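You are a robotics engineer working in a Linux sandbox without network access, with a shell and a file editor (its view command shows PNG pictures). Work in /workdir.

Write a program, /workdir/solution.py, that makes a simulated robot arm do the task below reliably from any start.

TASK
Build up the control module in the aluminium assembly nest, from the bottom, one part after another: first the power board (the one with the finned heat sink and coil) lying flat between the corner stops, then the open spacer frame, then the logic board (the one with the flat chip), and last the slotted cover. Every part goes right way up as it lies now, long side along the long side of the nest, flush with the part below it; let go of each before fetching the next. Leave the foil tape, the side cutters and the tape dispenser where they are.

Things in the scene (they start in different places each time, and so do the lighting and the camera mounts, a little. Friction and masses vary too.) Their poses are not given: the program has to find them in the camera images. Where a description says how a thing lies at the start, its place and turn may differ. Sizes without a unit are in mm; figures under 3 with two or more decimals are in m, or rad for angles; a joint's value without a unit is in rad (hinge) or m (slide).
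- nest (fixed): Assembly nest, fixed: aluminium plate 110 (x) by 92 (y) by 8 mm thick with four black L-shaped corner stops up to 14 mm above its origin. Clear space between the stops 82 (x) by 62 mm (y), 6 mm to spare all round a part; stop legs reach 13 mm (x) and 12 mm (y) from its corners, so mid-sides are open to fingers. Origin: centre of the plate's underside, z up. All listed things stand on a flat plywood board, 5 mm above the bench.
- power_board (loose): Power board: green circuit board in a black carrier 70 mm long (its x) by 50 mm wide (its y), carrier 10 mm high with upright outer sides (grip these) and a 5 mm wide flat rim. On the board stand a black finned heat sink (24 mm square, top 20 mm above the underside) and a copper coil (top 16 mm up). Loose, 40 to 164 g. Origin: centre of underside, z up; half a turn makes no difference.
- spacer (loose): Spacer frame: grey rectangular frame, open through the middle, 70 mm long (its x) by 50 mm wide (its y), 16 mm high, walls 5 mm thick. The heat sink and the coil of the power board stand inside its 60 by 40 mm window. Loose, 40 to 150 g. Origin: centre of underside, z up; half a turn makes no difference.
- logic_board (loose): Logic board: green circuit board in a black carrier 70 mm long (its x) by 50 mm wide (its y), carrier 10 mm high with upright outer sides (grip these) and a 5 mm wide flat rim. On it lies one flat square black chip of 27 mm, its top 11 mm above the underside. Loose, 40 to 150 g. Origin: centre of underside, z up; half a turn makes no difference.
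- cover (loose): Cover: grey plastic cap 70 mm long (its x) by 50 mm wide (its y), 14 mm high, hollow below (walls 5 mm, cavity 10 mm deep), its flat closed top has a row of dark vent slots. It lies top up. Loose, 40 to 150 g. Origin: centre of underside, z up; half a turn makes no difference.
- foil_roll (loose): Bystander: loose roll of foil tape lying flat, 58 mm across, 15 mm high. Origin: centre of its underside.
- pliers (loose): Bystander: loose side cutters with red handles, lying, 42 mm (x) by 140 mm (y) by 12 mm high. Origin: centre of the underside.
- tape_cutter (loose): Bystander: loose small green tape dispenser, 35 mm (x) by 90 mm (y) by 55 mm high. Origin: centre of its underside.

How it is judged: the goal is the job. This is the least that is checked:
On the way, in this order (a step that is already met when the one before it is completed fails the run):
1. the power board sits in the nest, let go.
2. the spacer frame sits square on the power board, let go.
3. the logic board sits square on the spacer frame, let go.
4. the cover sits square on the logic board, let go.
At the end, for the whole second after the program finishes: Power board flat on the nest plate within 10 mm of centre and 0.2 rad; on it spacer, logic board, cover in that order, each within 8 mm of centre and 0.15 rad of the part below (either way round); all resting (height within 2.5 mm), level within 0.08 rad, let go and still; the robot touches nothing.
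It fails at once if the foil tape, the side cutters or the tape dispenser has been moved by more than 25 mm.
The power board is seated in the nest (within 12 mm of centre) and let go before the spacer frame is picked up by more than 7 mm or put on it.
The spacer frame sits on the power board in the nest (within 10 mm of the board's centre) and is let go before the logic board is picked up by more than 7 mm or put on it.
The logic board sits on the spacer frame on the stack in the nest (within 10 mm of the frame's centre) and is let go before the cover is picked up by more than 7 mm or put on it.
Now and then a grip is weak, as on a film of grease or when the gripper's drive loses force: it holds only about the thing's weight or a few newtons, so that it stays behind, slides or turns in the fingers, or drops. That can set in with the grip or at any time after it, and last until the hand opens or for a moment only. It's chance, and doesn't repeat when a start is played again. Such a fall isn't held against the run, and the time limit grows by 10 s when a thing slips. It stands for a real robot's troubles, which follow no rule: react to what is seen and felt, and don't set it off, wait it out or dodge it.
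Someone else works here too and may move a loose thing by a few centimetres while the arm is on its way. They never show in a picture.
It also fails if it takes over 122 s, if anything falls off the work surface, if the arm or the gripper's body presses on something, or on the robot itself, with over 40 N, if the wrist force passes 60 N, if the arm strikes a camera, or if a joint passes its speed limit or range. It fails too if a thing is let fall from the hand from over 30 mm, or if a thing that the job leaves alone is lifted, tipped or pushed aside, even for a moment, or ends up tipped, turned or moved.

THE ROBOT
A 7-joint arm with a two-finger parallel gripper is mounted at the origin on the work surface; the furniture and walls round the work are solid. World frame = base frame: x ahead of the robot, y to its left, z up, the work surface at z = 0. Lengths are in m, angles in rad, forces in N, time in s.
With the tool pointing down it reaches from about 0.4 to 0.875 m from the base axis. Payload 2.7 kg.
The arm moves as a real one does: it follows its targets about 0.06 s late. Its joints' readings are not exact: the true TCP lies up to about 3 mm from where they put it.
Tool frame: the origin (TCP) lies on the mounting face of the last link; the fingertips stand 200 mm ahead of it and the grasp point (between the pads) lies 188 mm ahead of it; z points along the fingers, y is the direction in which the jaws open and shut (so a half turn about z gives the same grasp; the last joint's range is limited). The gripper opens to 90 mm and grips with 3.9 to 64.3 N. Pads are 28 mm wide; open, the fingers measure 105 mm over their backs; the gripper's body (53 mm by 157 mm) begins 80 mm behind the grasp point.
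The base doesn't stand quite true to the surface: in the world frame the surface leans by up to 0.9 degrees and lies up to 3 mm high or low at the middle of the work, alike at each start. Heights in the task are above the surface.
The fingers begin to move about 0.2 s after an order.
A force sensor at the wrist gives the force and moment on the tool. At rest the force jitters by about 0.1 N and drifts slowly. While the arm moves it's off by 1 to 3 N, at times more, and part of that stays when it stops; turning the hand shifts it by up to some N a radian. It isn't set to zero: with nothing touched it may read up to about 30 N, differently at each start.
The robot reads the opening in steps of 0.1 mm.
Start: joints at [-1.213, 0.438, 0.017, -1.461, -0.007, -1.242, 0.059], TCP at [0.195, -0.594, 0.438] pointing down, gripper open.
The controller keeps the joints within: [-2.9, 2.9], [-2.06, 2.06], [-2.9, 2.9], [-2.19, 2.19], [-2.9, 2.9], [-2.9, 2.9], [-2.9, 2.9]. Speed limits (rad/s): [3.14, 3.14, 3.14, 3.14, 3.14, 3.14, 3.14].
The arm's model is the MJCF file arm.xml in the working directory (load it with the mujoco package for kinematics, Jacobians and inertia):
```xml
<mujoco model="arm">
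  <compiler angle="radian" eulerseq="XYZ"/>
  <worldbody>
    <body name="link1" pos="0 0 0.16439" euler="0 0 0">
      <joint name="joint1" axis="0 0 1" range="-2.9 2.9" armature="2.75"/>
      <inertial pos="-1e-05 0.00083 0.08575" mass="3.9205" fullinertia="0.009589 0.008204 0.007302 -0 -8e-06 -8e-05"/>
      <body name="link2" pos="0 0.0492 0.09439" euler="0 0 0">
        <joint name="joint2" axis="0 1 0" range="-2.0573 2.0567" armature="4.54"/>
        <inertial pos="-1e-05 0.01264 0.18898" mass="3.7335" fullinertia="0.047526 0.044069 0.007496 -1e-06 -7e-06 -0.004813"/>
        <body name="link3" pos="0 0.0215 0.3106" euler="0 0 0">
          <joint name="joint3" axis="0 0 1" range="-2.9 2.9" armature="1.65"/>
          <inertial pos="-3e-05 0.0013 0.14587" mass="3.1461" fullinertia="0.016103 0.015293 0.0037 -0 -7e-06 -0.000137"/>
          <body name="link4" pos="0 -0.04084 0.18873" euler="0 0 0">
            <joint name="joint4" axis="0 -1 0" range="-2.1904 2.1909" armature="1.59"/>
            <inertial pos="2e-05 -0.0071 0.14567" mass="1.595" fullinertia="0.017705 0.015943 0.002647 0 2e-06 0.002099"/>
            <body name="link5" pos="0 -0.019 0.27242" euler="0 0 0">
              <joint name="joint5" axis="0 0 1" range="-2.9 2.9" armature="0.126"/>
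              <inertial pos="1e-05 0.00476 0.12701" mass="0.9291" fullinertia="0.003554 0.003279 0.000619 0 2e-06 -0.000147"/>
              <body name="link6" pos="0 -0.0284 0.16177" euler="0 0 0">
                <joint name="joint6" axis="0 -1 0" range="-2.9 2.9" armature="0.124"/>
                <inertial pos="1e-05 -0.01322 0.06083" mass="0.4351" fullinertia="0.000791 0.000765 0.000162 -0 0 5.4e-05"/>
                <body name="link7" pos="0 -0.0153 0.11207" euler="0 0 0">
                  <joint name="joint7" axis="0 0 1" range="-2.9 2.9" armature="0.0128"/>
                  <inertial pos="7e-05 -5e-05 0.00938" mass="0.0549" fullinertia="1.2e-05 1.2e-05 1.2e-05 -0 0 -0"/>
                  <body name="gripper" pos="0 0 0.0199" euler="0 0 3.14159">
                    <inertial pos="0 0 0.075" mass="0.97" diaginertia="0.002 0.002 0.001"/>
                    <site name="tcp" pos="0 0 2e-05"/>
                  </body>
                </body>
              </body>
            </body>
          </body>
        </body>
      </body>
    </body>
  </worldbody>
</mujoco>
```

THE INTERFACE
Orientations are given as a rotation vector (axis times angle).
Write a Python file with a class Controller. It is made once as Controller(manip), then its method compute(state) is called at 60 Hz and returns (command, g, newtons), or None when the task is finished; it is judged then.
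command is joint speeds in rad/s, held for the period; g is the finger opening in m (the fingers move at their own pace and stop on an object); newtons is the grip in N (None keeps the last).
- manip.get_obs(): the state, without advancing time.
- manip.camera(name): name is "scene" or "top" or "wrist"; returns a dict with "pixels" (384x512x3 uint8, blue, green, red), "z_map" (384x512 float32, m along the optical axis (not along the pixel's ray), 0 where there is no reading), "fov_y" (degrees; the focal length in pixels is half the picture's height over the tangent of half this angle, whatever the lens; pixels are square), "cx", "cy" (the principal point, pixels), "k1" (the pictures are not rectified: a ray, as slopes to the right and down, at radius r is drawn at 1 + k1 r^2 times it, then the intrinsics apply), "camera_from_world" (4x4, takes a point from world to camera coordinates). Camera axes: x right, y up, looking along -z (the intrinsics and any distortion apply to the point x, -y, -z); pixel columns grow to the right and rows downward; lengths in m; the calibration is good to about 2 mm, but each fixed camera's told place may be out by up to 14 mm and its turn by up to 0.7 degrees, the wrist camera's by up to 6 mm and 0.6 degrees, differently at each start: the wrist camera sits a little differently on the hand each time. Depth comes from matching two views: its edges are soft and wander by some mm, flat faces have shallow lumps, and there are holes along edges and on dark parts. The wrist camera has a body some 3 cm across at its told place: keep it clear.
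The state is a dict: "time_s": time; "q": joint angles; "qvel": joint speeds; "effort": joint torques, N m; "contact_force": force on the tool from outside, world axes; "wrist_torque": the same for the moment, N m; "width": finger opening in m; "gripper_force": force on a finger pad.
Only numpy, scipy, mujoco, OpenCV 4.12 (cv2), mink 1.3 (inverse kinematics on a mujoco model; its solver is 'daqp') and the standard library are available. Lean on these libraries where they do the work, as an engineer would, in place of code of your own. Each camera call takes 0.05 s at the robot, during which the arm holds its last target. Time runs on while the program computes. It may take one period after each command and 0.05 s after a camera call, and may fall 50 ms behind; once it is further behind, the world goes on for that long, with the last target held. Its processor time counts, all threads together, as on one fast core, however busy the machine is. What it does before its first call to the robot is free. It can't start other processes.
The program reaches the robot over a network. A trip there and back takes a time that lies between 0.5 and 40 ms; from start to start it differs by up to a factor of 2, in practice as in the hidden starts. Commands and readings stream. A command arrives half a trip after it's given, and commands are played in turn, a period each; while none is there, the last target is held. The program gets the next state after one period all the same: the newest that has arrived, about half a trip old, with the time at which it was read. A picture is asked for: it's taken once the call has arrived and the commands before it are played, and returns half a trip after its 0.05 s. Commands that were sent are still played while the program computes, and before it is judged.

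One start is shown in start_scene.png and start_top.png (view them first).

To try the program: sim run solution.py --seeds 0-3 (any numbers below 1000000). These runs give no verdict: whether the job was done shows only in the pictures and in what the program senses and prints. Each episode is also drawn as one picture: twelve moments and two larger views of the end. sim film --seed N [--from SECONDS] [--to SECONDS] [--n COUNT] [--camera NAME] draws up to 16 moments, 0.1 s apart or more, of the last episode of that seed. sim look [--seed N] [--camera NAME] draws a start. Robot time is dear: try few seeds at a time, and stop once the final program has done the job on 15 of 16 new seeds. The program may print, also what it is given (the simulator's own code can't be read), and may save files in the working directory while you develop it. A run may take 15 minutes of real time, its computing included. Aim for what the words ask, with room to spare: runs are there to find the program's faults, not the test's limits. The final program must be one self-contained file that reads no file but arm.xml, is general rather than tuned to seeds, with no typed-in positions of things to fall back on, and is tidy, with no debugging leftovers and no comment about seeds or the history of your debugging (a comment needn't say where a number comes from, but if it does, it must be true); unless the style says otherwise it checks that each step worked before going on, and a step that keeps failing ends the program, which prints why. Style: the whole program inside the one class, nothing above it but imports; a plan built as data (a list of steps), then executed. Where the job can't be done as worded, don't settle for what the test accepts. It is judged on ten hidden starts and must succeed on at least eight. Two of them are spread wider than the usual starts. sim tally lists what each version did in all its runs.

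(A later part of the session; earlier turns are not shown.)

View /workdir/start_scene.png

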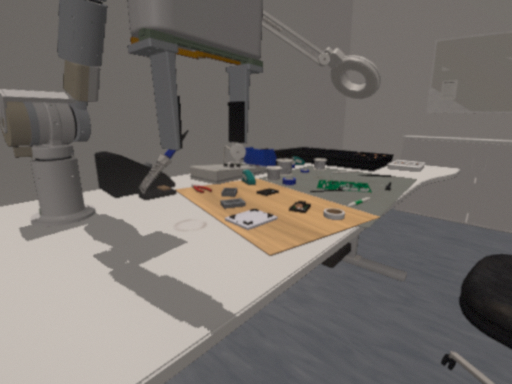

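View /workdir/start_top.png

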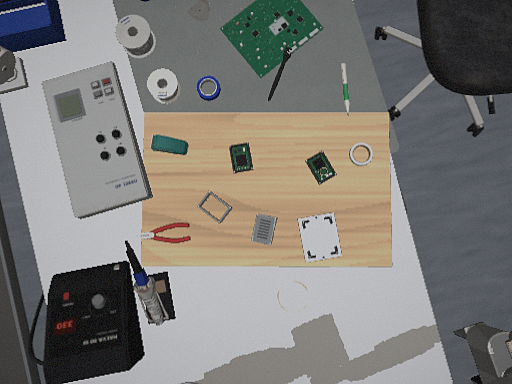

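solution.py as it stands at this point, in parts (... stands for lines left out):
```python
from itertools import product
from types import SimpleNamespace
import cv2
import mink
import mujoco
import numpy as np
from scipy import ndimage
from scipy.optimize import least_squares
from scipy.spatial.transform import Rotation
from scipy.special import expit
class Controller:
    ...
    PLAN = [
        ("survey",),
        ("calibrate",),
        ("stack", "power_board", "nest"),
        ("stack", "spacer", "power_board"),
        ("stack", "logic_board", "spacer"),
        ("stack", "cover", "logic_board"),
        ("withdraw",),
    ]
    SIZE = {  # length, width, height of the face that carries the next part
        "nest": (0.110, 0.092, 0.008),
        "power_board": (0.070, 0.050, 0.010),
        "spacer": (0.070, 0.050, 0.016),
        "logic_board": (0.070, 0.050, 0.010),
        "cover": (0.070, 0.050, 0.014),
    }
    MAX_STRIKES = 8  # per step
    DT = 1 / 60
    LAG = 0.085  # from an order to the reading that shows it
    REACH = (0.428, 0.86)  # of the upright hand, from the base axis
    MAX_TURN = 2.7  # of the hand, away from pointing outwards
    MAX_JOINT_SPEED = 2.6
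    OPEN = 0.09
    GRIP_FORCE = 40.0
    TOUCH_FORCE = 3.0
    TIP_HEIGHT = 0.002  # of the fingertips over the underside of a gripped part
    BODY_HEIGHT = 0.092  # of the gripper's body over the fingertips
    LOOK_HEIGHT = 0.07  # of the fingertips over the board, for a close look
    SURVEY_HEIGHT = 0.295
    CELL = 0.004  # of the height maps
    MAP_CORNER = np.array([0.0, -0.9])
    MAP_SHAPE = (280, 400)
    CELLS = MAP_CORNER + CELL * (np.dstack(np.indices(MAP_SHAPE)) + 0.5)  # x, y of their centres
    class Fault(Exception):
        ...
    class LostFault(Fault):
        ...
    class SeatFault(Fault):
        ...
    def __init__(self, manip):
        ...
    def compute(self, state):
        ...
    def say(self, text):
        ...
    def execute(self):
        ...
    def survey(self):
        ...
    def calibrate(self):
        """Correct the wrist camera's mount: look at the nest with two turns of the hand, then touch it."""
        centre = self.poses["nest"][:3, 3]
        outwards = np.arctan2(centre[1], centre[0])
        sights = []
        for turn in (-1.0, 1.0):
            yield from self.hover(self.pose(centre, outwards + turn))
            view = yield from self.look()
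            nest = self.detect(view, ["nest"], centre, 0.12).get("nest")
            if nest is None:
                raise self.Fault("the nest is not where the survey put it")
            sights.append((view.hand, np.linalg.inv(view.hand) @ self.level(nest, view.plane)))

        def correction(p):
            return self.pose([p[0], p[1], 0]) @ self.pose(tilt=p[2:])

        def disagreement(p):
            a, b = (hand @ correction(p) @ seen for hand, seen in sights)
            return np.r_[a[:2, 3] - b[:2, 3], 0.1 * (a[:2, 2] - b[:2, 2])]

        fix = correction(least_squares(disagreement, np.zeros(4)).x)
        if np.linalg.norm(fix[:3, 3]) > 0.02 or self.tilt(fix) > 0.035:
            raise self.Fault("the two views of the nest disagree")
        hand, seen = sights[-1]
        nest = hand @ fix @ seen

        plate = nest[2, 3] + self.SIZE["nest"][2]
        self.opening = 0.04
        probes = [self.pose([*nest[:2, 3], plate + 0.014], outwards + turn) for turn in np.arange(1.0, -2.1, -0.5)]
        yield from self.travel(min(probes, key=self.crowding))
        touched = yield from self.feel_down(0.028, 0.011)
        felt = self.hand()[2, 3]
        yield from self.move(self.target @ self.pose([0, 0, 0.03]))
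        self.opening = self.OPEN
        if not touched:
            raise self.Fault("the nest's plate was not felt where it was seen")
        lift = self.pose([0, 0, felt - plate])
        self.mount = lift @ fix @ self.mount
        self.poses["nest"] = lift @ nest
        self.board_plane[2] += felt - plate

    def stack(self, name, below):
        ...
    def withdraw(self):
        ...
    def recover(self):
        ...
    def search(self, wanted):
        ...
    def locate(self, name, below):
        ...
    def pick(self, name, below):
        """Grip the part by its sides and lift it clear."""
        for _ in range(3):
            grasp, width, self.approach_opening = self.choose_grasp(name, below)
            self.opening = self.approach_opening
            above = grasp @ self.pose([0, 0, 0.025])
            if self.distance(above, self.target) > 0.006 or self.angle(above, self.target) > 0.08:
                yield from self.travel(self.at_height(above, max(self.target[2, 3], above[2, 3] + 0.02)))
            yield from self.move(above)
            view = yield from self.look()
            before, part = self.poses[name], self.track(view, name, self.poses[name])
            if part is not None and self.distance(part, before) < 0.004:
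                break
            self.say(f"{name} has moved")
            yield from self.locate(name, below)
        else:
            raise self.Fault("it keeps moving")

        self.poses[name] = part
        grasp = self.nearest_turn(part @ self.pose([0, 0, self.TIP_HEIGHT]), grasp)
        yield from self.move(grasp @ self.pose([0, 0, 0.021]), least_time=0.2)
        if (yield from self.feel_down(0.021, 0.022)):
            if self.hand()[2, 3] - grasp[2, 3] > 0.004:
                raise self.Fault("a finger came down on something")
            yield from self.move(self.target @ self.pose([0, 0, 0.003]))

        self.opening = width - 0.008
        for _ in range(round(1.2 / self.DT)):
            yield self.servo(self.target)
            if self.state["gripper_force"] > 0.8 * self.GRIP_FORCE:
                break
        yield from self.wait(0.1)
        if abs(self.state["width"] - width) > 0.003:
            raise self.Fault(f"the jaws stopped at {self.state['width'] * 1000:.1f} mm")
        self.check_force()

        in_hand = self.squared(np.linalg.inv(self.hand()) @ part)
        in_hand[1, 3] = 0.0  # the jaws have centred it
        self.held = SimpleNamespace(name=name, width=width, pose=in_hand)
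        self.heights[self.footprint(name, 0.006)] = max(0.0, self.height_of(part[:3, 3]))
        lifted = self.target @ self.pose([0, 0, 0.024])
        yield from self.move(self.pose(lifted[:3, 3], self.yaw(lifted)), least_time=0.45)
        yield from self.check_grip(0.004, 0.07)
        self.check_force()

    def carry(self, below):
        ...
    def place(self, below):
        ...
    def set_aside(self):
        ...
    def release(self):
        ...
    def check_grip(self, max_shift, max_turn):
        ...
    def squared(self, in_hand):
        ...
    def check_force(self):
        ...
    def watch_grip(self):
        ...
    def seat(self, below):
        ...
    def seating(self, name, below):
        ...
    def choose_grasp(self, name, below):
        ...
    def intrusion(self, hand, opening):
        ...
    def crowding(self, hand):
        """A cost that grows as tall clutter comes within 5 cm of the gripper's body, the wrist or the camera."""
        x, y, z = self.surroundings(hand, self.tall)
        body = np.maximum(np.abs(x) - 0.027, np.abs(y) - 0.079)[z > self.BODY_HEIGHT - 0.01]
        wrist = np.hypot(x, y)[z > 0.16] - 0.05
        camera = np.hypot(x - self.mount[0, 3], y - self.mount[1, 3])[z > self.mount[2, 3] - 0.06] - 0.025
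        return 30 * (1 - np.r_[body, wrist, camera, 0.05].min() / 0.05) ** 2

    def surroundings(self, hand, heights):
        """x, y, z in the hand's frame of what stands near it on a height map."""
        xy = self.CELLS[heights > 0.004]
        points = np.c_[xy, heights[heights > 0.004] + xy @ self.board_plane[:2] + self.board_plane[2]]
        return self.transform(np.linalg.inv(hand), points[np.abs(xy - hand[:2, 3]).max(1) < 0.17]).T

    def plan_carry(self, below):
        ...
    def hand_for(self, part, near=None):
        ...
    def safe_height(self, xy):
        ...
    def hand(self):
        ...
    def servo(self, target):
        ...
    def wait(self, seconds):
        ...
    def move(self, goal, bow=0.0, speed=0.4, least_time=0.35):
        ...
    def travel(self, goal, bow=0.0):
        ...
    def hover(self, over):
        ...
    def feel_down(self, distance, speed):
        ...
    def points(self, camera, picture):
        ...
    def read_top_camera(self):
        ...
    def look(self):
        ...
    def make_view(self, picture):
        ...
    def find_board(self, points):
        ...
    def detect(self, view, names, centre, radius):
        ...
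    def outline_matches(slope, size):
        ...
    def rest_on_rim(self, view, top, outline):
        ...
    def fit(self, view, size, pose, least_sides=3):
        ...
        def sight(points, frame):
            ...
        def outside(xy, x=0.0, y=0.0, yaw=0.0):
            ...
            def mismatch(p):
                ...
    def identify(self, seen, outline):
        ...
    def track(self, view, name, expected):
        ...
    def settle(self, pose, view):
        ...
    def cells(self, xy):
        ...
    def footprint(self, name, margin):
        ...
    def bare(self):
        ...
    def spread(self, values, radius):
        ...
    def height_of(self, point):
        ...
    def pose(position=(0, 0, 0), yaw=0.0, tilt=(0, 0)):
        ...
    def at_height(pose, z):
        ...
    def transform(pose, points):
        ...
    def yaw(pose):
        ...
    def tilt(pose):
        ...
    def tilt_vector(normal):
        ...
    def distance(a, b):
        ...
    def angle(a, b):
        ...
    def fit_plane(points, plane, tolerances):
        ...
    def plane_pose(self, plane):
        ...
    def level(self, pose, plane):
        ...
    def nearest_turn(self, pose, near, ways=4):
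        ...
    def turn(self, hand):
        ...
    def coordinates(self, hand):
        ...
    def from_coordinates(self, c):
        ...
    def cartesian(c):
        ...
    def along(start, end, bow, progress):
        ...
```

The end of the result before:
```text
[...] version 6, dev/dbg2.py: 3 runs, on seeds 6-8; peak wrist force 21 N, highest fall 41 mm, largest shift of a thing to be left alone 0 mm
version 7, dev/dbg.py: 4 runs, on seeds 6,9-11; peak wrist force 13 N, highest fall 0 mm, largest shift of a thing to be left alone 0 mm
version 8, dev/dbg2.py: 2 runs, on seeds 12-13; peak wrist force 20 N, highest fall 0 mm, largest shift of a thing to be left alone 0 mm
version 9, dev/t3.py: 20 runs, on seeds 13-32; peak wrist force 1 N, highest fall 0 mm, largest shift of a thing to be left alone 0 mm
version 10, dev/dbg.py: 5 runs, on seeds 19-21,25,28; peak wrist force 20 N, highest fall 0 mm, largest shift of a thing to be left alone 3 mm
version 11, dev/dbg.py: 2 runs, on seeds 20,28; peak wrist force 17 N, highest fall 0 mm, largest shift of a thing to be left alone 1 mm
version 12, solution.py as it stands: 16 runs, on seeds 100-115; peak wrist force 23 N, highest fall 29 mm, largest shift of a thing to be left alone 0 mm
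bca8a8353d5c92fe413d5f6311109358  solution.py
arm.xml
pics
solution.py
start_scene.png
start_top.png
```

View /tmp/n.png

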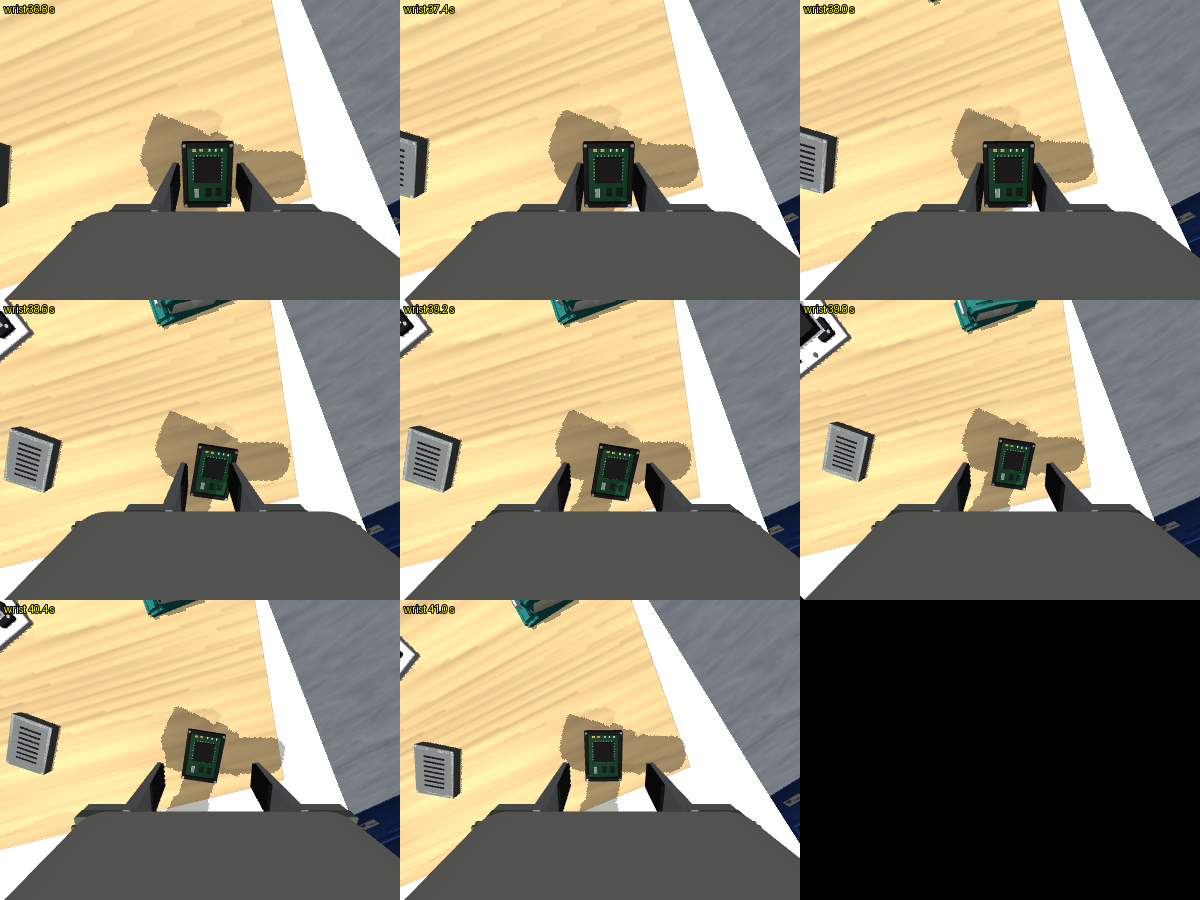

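```bash
cd /workdir; f(){ sim film "$@" | awk '{print $NF}'; }; cp $(f --seed 20 --from 10.5 --to 18 --n 16 --camera wrist) /tmp/a.png; cp $(f --seed 28 --from 5 --to 72 --n 16 --camera wrist) /tmp/b.png
A=$(f --seed 102 --from 48 --to 52 --n 6 --camera wrist); B=$(f --seed 104 --from 50 --to 54 --n 6 --camera wrist); C=$(f --seed 113 --from 29.8 --to 33.5 --n 6 --camera wrist)
python -c "
import cv2,numpy as np
I=[cv2.imread(f) for f in '$A $B $C'.split()];print([i.shape for i in I]);cv2.imwrite('/tmp/c.png',np.vstack(I))"
```

View /tmp/a.png

View /tmp/b.png

View /tmp/c.png

```text
[(600, 1200, 3), (600, 1200, 3), (600, 1200, 3)]
```

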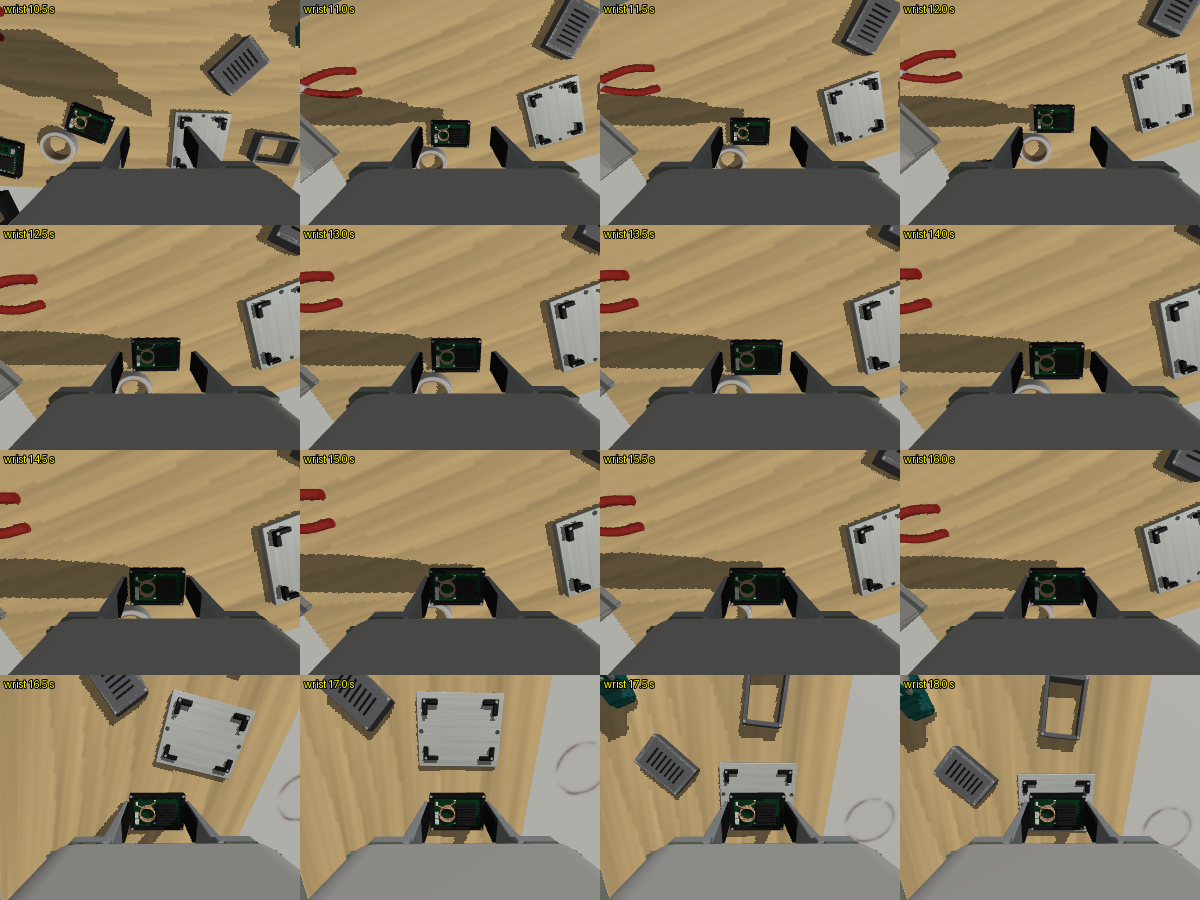

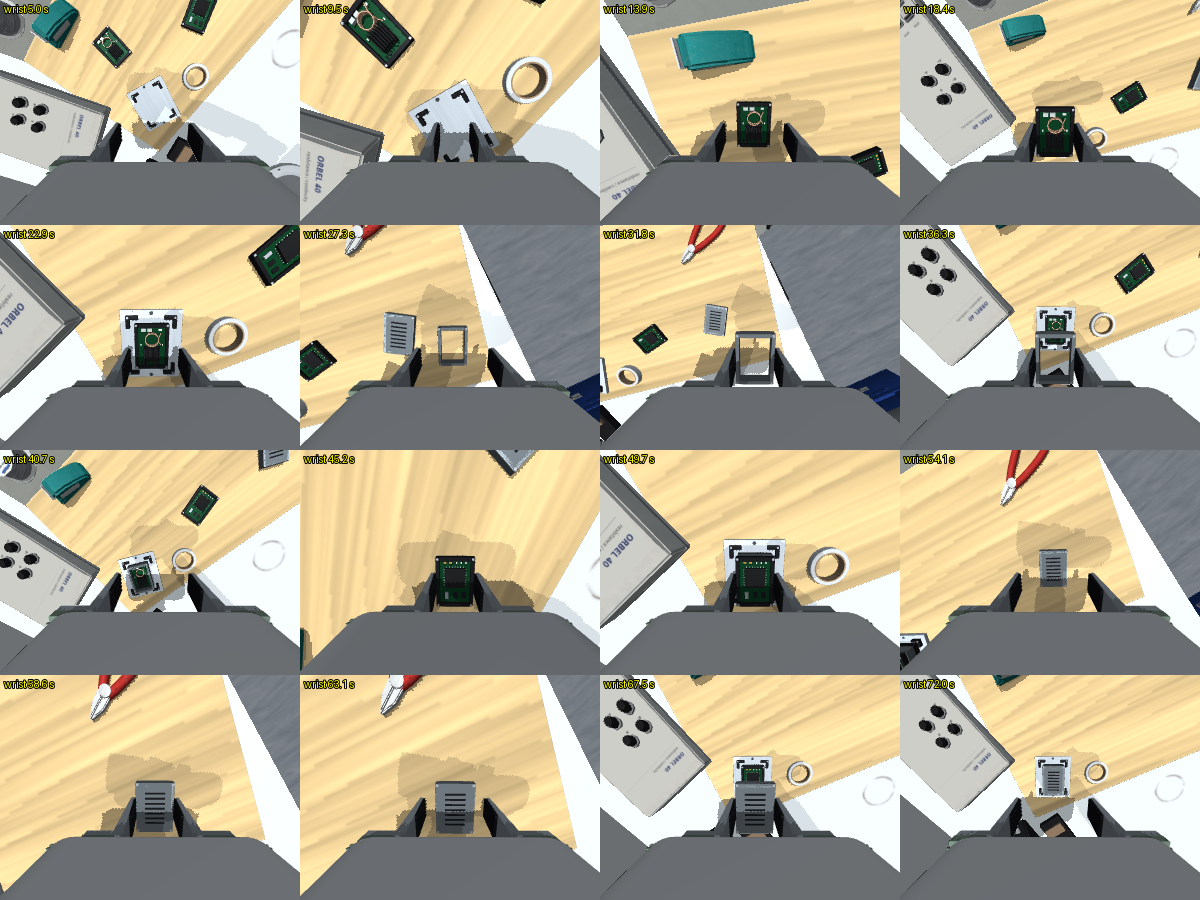

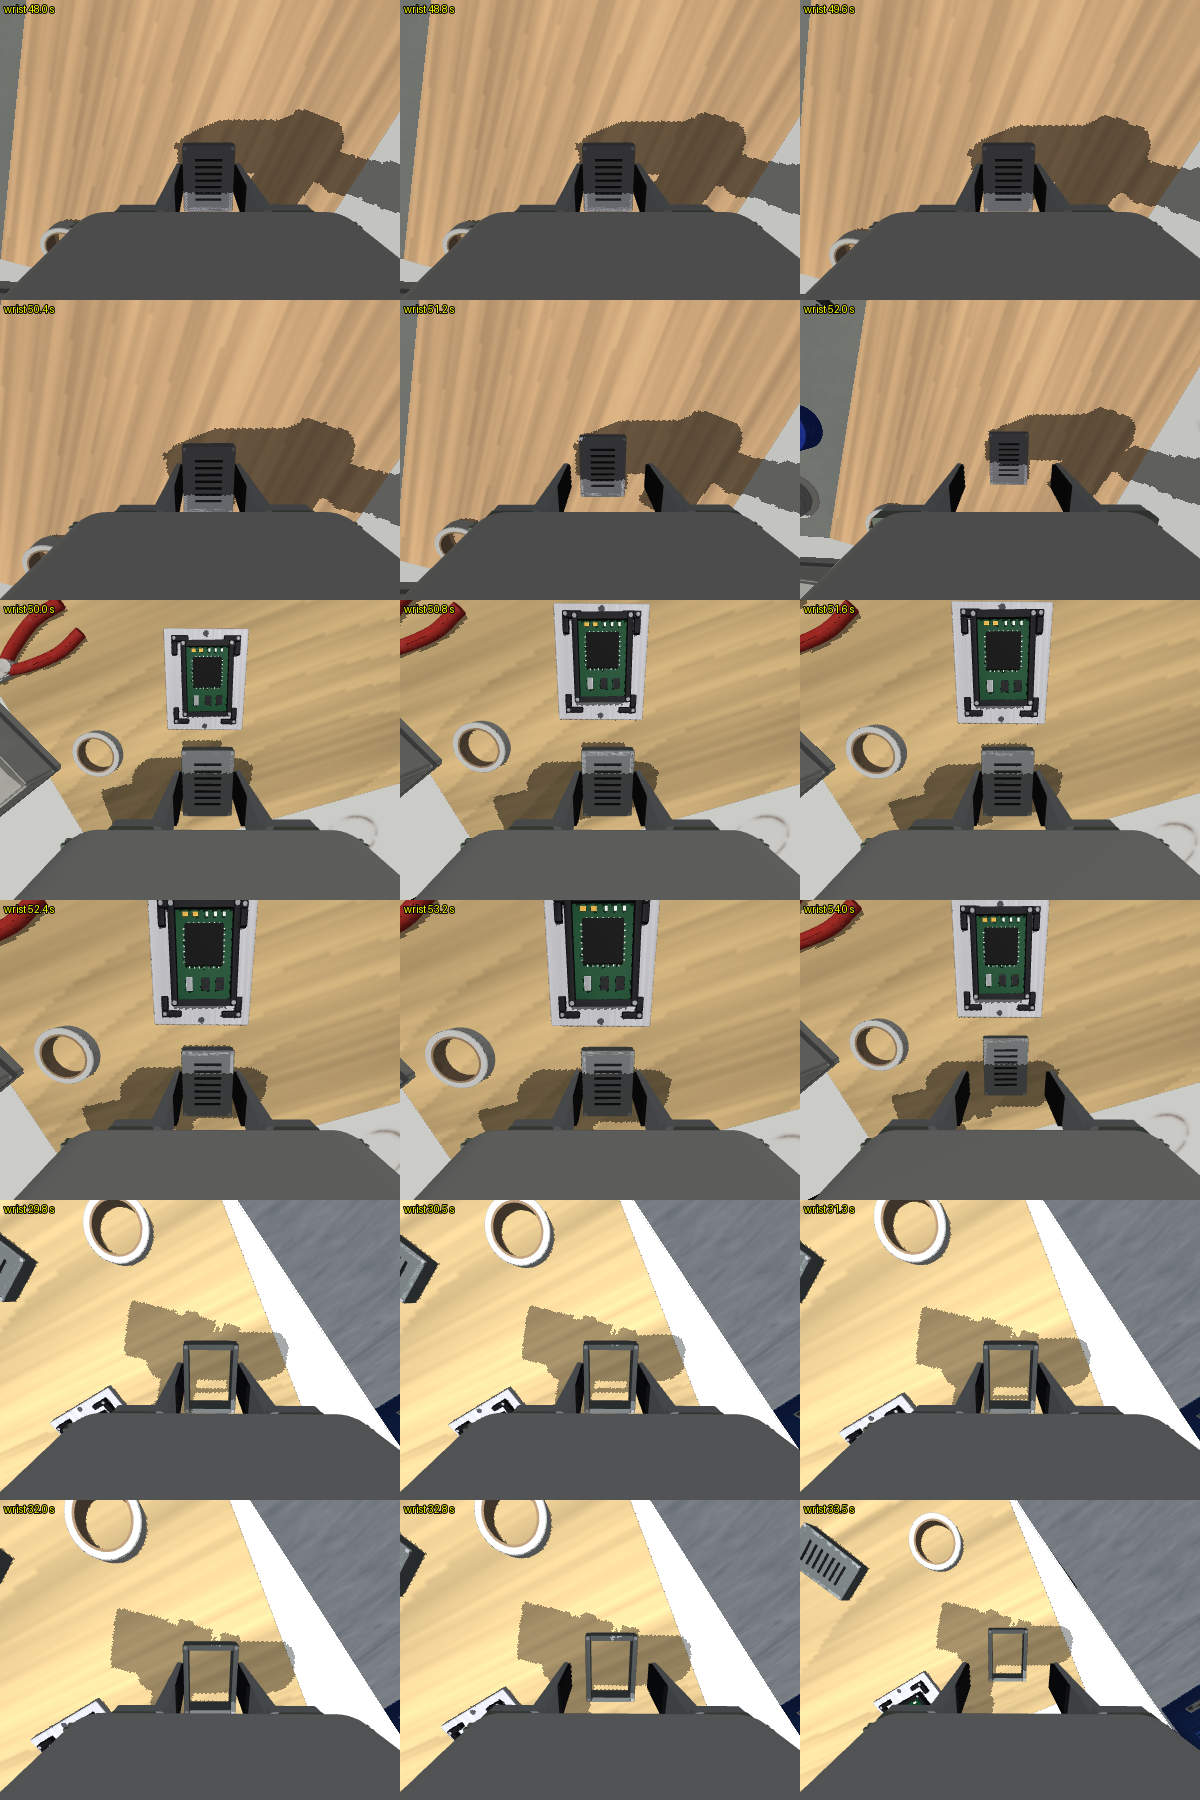

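```bash
cd /workdir; python - <<'E'
s=open('solution.py').read()
def rep(a,b,n=1):
    global s
    assert s.count(a)==n,(a,s.count(a))
    s=s.replace(a,b)
rep('''        self.heights[self.footprint(name, 0.006)] = max(0.0, self.height_of(part[:3, 3]))
        lifted = self.target @ self.pose([0, 0, 0.024])
        yield from self.move(self.pose(lifted[:3, 3], self.yaw(lifted)), least_time=0.45)
        yield from self.check_grip(0.004, 0.07)
        self.check_force()
''','''        yield from self.lift(name)
        yield from self.check_grip(0.004, 0.07)
        self.check_force()

    def lift(self, name):
        """Raise the gripped part. A quick rise swings sideways, so beside a neighbour go slowly and edge away."""
        part = self.poses[name]
        self.heights[self.footprint(name, 0.006)] = max(0.0, self.height_of(part[:3, 3]))
        x, y, z = self.surroundings(part, np.where(self.footprint(name, 0.018), self.heights, 0))
        neighbours = np.c_[x, y][z > 0.006]
        away, seconds = np.zeros(2), 0.45
        if len(neighbours) > 3:
            away = -0.01 * np.mean(neighbours / np.linalg.norm(neighbours, axis=1, keepdims=True), axis=0)
            seconds = 1.3
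        position = self.target[:3, 3] + part[:3, :3] @ [*away, 0.024]
        yield from self.move(self.pose(position, self.yaw(self.target)), least_time=seconds)
''')
rep('''        lift = self.pose([0, 0, felt - plate])
        self.mount = lift @ fix @ self.mount
        self.poses["nest"] = lift @ nest
''','''        height_fix = self.pose([0, 0, felt - plate])
        self.mount = height_fix @ fix @ self.mount
        self.poses["nest"] = height_fix @ nest
''')
rep('''        xy = self.CELLS[heights > 0.004]
        points = np.c_[xy, heights[heights > 0.004] + xy''','''        xy = self.CELLS[heights > 0.004]
        points = np.c_[xy, heights[heights > 0.004] + xy''')
rep('''    def surroundings(self, hand, heights):
        """x, y, z in the hand's frame of what stands near it on a height map."""''','''    def surroundings(self, frame, heights):
        """x, y, z in a frame of what stands near it on a height map."""''')
rep("np.linalg.inv(hand), points[np.abs(xy - hand[:2, 3])","np.linalg.inv(frame), points[np.abs(xy - frame[:2, 3])")
open('solution.py','w').write(s)
E
sim run solution.py --seeds 20 | grep -vE 'stack.*: done|drawn'; sim tally | tail -1
```

```text
seed 20: ran (82.18 s, 1.84 s of it while the program computed)
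  peaks (forces smoothed over 0.04 s; joint_speed as a share of its limit): {'wrist_N': 11.5, 'joint_speed': 0.7}; upsets: ['power_board was moved 26 mm at 3.6 s']
  printed:
    [  2.2 s] survey: done
    [  9.9 s] calibrate: done
    [ 17.7 s] stack power_board: the grip is only 17.1 N
    [ 31.2 s] power_board sits on the nest: 0.7 mm off centre, -0.5 mm in height, 0.004 rad askew
    [ 36.6 s] stack spacer: it slipped out of the fingers
    [ 42.0 s] stack spacer: it slipped out of the fingers
    [ 53.8 s] spacer sits on the power_board: 0.3 mm off centre, -0.1 mm in height, 0.001 rad askew
    [ 68.5 s] logic_board sits on the spacer: 0.4 mm off centre, +0.1 mm in height, 0.011 rad askew
    [ 80.3 s] cover sits on the logic_board: 1.1 mm off centre, +0.1 mm in height, 0.000 rad askew
    [ 80.9 s] withdraw: done
1 run
version 13, solution.py as it stands: 1 runs, on seeds 20; peak wrist force 12 N, highest fall 0 mm, largest shift of a thing to be left alone 0 mm
```

```bash
cd /workdir; md5sum solution.py; sim run solution.py --seeds 200-207 > /tmp/r1; grep -vE ': done|drawn|printed' /tmp/r1; sim tally | tail -1
```

```text
475c6d54902b2683d2d8fb2f09527443  solution.py
seed 200: ran (56.73 s, 1.5 s of it while the program computed)
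  peaks (forces smoothed over 0.04 s; joint_speed as a share of its limit): {'wrist_N': 9.02, 'joint_speed': 0.7}
    [ 19.6 s] power_board sits on the nest: 0.5 mm off centre, -0.4 mm in height, 0.007 rad askew
    [ 33.2 s] spacer sits on the power_board: 0.4 mm off centre, -0.2 mm in height, 0.006 rad askew
    [ 43.8 s] logic_board sits on the spacer: 0.7 mm off centre, +0.1 mm in height, 0.012 rad askew
    [ 54.8 s] cover sits on the logic_board: 1.0 mm off centre, +0.0 mm in height, 0.000 rad askew
seed 201: ran (54.88 s, 1.5 s of it while the program computed)
  peaks (forces smoothed over 0.04 s; joint_speed as a share of its limit): {'wrist_N': 13.14, 'joint_speed': 0.69}
    [ 19.4 s] power_board sits on the nest: 0.9 mm off centre, -0.3 mm in height, 0.001 rad askew
    [ 31.3 s] spacer sits on the power_board: 0.8 mm off centre, -0.1 mm in height, 0.012 rad askew
    [ 41.3 s] logic_board sits on the spacer: 1.0 mm off centre, +0.2 mm in height, 0.000 rad askew
    [ 53.0 s] cover sits on the logic_board: 0.6 mm off centre, +0.2 mm in height, 0.013 rad askew
seed 202: ran (68.54 s, 1.59 s of it while the program computed)
  peaks (forces smoothed over 0.04 s; joint_speed as a share of its limit): {'wrist_N': 14.37, 'joint_speed': 0.7}
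    [ 16.9 s] stack power_board: it slipped in the fingers by 4.3 mm and 0.01 rad
    [ 29.8 s] power_board sits on the nest: 0.3 mm off centre, -0.4 mm in height, 0.001 rad askew
    [ 42.1 s] spacer sits on the power_board: 0.5 mm off centre, -0.2 mm in height, 0.002 rad askew
    [ 53.5 s] logic_board sits on the spacer: 0.2 mm off centre, +0.1 mm in height, 0.001 rad askew
    [ 66.6 s] cover sits on the logic_board: 0.5 mm off centre, +0.1 mm in height, 0.001 rad askew
seed 203: ran (62.63 s, 1.48 s of it while the program computed)
  peaks (forces smoothed over 0.04 s; joint_speed as a share of its limit): {'wrist_N': 10.29, 'joint_speed': 0.69}; upsets: ['power_board was moved 23 mm at 10.0 s']
    [ 20.1 s] power_board sits on the nest: 0.2 mm off centre, -0.4 mm in height, 0.001 rad askew
    [ 32.9 s] spacer sits on the power_board: 0.4 mm off centre, -0.1 mm in height, 0.011 rad askew
    [ 37.6 s] stack logic_board: it slipped out of the fingers
    [ 48.5 s] logic_board sits on the spacer: 0.8 mm off centre, +0.1 mm in height, 0.006 rad askew
    [ 60.7 s] cover sits on the logic_board: 0.7 mm off centre, +0.1 mm in height, 0.002 rad askew
seed 204: ran (51.83 s, 1.38 s of it while the program computed)
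  peaks (forces smoothed over 0.04 s; joint_speed as a share of its limit): {'wrist_N': 12.51, 'joint_speed': 0.69}
    [ 20.3 s] power_board sits on the nest: 0.7 mm off centre, -0.5 mm in height, 0.000 rad askew
    [ 30.2 s] spacer sits on the power_board: 0.8 mm off centre, -0.1 mm in height, 0.001 rad askew
    [ 39.7 s] logic_board sits on the spacer: 0.3 mm off centre, +0.0 mm in height, 0.006 rad askew
    [ 49.9 s] cover sits on the logic_board: 0.5 mm off centre, +0.1 mm in height, 0.001 rad askew
seed 205: ran (57.13 s, 1.56 s of it while the program computed)
  peaks (forces smoothed over 0.04 s; joint_speed as a share of its limit): {'wrist_N': 9.1, 'joint_speed': 0.7}; upsets: ['power_board was moved 21 mm at 4.2 s']
    [ 22.3 s] power_board sits on the nest: 1.2 mm off centre, -0.3 mm in height, 0.012 rad askew
    [ 34.9 s] spacer sits on the power_board: 0.9 mm off centre, -0.1 mm in height, 0.002 rad askew
    [ 45.8 s] logic_board sits on the spacer: 0.7 mm off centre, +0.1 mm in height, 0.005 rad askew
    [ 55.2 s] cover sits on the logic_board: 0.3 mm off centre, +0.2 mm in height, 0.014 rad askew
seed 206: ran (52.29 s, 1.39 s of it while the program computed)
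  peaks (forces smoothed over 0.04 s; joint_speed as a share of its limit): {'wrist_N': 7.69, 'joint_speed': 0.69}; upsets: ['power_board was moved 22 mm at 10.2 s']
    [ 20.8 s] power_board sits on the nest: 0.9 mm off centre, -0.3 mm in height, 0.005 rad askew
    [ 31.1 s] spacer sits on the power_board: 1.0 mm off centre, -0.1 mm in height, 0.011 rad askew
    [ 41.0 s] logic_board sits on the spacer: 0.9 mm off centre, +0.2 mm in height, 0.006 rad askew
    [ 50.4 s] cover sits on the logic_board: 0.8 mm off centre, +0.2 mm in height, 0.011 rad askew
seed 207: ran (60.37 s, 1.6 s of it while the program computed)
  peaks (forces smoothed over 0.04 s; joint_speed as a share of its limit): {'wrist_N': 7.91, 'joint_speed': 0.69}; upsets: ['power_board was moved 16 mm at 3.6 s']
    [ 21.8 s] power_board sits on the nest: 0.4 mm off centre, -0.3 mm in height, 0.001 rad askew
    [ 34.2 s] spacer sits on the power_board: 1.4 mm off centre, -0.1 mm in height, 0.004 rad askew
    [ 46.3 s] logic_board sits on the spacer: 0.2 mm off centre, +0.0 mm in height, 0.001 rad askew
    [ 58.5 s] cover sits on the logic_board: 0.3 mm off centre, +0.2 mm in height, 0.003 rad askew
8 run
version 13, solution.py as it stands: 9 runs, on seeds 20,200-207; peak wrist force 14 N, highest fall 0 mm, largest shift of a thing to be left alone 0 mm
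```

```bash
cd /workdir; sim run solution.py --seeds 208-215 > /tmp/r2; grep -vE ': done|drawn|printed' /tmp/r2; sim tally | tail -1; grep -c 'withdraw: done' /tmp/r1 /tmp/r2; md5sum solution.py; python -c "
import cv2,glob,numpy as np
I=[]
for s in range(200,216):
    f=glob.glob('pics/film_*_%d.png'%s)[-1];i=cv2.imread(f);a=np.hstack([i[800:1020,190:420],cv2.resize(i[770:1020,720:1090],(326,220))]).copy();cv2.putText(a,str(s),(3,18),0,.6,(0,0,255),2);I.append(a)
cv2.imwrite('/tmp/m.png',np.vstack([np.hstack(I[k:k+4]) for k in range(0,16,4)]))"
```

View /tmp/m.png

```text
seed 208: ran (64.94 s, 1.51 s of it while the program computed)
  peaks (forces smoothed over 0.04 s; joint_speed as a share of its limit): {'wrist_N': 10.4, 'joint_speed': 0.69}
    [ 22.3 s] power_board sits on the nest: 0.2 mm off centre, -0.3 mm in height, 0.000 rad askew
    [ 33.9 s] spacer sits on the power_board: 0.2 mm off centre, +0.1 mm in height, 0.006 rad askew
    [ 39.1 s] stack logic_board: it slipped out of the fingers
    [ 50.0 s] logic_board sits on the spacer: 0.4 mm off centre, +0.0 mm in height, 0.001 rad askew
    [ 63.0 s] cover sits on the logic_board: 0.1 mm off centre, +0.2 mm in height, 0.003 rad askew
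seed 209: ran (55.88 s, 1.52 s of it while the program computed)
  peaks (forces smoothed over 0.04 s; joint_speed as a share of its limit): {'wrist_N': 7.7, 'joint_speed': 0.69}
    [ 20.4 s] power_board sits on the nest: 0.9 mm off centre, -0.5 mm in height, 0.000 rad askew
    [ 32.1 s] spacer sits on the power_board: 0.5 mm off centre, -0.1 mm in height, 0.007 rad askew
    [ 42.8 s] logic_board sits on the spacer: 0.8 mm off centre, +0.0 mm in height, 0.005 rad askew
    [ 54.0 s] cover sits on the logic_board: 0.2 mm off centre, +0.1 mm in height, 0.004 rad askew
seed 210: ran (57.39 s, 1.74 s of it while the program computed)
  peaks (forces smoothed over 0.04 s; joint_speed as a share of its limit): {'wrist_N': 9.93, 'joint_speed': 0.69}; upsets: ['power_board was moved 23 mm at 3.8 s']
    [ 20.6 s] power_board sits on the nest: 0.4 mm off centre, -0.2 mm in height, 0.002 rad askew
    [ 30.2 s] spacer sits on the power_board: 0.5 mm off centre, -0.0 mm in height, 0.009 rad askew
    [ 34.9 s] stack logic_board: it slipped out of the fingers
    [ 45.0 s] logic_board sits on the spacer: 0.3 mm off centre, +0.2 mm in height, 0.013 rad askew
    [ 55.5 s] cover sits on the logic_board: 0.3 mm off centre, +0.3 mm in height, 0.004 rad askew
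seed 211: ran (54.18 s, 1.93 s of it while the program computed)
  peaks (forces smoothed over 0.04 s; joint_speed as a share of its limit): {'wrist_N': 8.15, 'joint_speed': 0.69}; upsets: ['power_board was moved 22 mm at 3.9 s']
    [ 21.1 s] power_board sits on the nest: 0.7 mm off centre, -0.3 mm in height, 0.011 rad askew
    [ 31.4 s] spacer sits on the power_board: 0.8 mm off centre, -0.2 mm in height, 0.014 rad askew
    [ 42.3 s] logic_board sits on the spacer: 0.8 mm off centre, +0.1 mm in height, 0.001 rad askew
    [ 52.3 s] cover sits on the logic_board: 0.6 mm off centre, +0.1 mm in height, 0.002 rad askew
seed 212: ran (60.13 s, 2.16 s of it while the program computed)
  peaks (forces smoothed over 0.04 s; joint_speed as a share of its limit): {'wrist_N': 12.76, 'joint_speed': 0.7}
    [ 22.2 s] power_board sits on the nest: 0.3 mm off centre, -0.7 mm in height, 0.003 rad askew
    [ 35.0 s] spacer sits on the power_board: 0.4 mm off centre, -0.1 mm in height, 0.002 rad askew
    [ 46.4 s] logic_board sits on the spacer: 0.1 mm off centre, -0.1 mm in height, 0.000 rad askew
    [ 58.2 s] cover sits on the logic_board: 0.6 mm off centre, +0.1 mm in height, 0.010 rad askew
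seed 213: ran (74.8 s, 1.38 s of it while the program computed)
  peaks (forces smoothed over 0.04 s; joint_speed as a share of its limit): {'wrist_N': 16.15, 'joint_speed': 0.7}
    [ 26.9 s] power_board sits on the nest: 1.7 mm off centre, -0.8 mm in height, 0.005 rad askew
    [ 41.9 s] spacer sits on the power_board: 0.7 mm off centre, -0.7 mm in height, 0.009 rad askew
    [ 47.3 s] stack logic_board: it slipped out of the fingers
    [ 60.0 s] logic_board sits on the spacer: 0.9 mm off centre, +0.3 mm in height, 0.002 rad askew
    [ 72.9 s] cover sits on the logic_board: 1.3 mm off centre, +0.3 mm in height, 0.003 rad askew
seed 214: ran (61.78 s, 1.57 s of it while the program computed)
  peaks (forces smoothed over 0.04 s; joint_speed as a share of its limit): {'wrist_N': 8.88, 'joint_speed': 0.69}; upsets: ['power_board was moved 24 mm at 4.0 s']
    [ 20.9 s] power_board sits on the nest: 0.2 mm off centre, -0.4 mm in height, 0.004 rad askew
    [ 31.8 s] spacer sits on the power_board: 0.8 mm off centre, +0.0 mm in height, 0.011 rad askew
    [ 42.9 s] logic_board sits on the spacer: 1.5 mm off centre, +0.1 mm in height, 0.000 rad askew
    [ 48.5 s] stack cover: it slipped out of the fingers
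    [ 59.9 s] cover sits on the logic_board: 0.7 mm off centre, +0.3 mm in height, 0.004 rad askew
seed 215: ran (56.89 s, 2.09 s of it while the program computed)
  peaks (forces smoothed over 0.04 s; joint_speed as a share of its limit): {'wrist_N': 10.23, 'joint_speed': 0.7}; upsets: ['power_board was moved 25 mm at 3.9 s']
    [ 23.1 s] power_board sits on the nest: 0.8 mm off centre, -0.4 mm in height, 0.019 rad askew
    [ 34.5 s] spacer sits on the power_board: 0.3 mm off centre, -0.1 mm in height, 0.004 rad askew
    [ 45.4 s] logic_board sits on the spacer: 0.3 mm off centre, +0.1 mm in height, 0.008 rad askew
    [ 55.0 s] cover sits on the logic_board: 0.3 mm off centre, +0.1 mm in height, 0.000 rad askew
8 run
version 13, solution.py as it stands: 17 runs, on seeds 20,200-215; peak wrist force 16 N, highest fall 0 mm, largest shift of a thing to be left alone 0 mm
/tmp/r1:8
/tmp/r2:8
475c6d54902b2683d2d8fb2f09527443  solution.py
```

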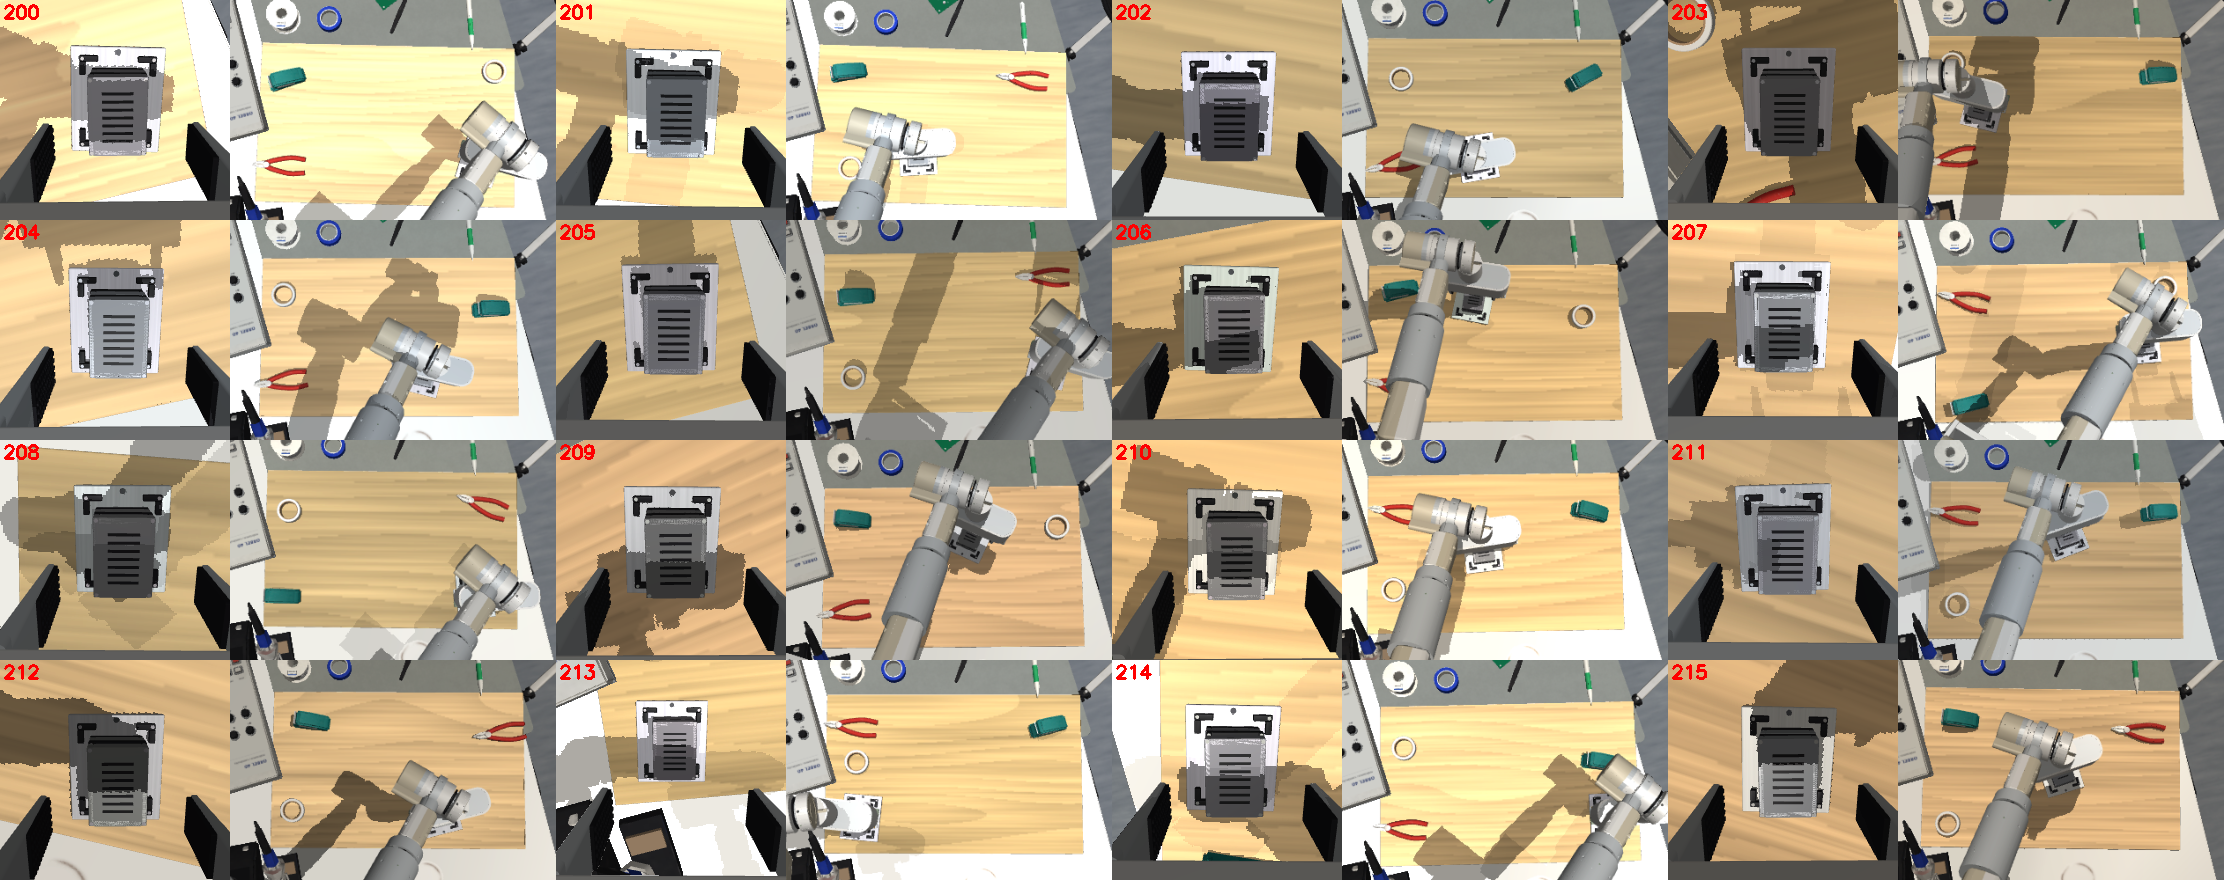

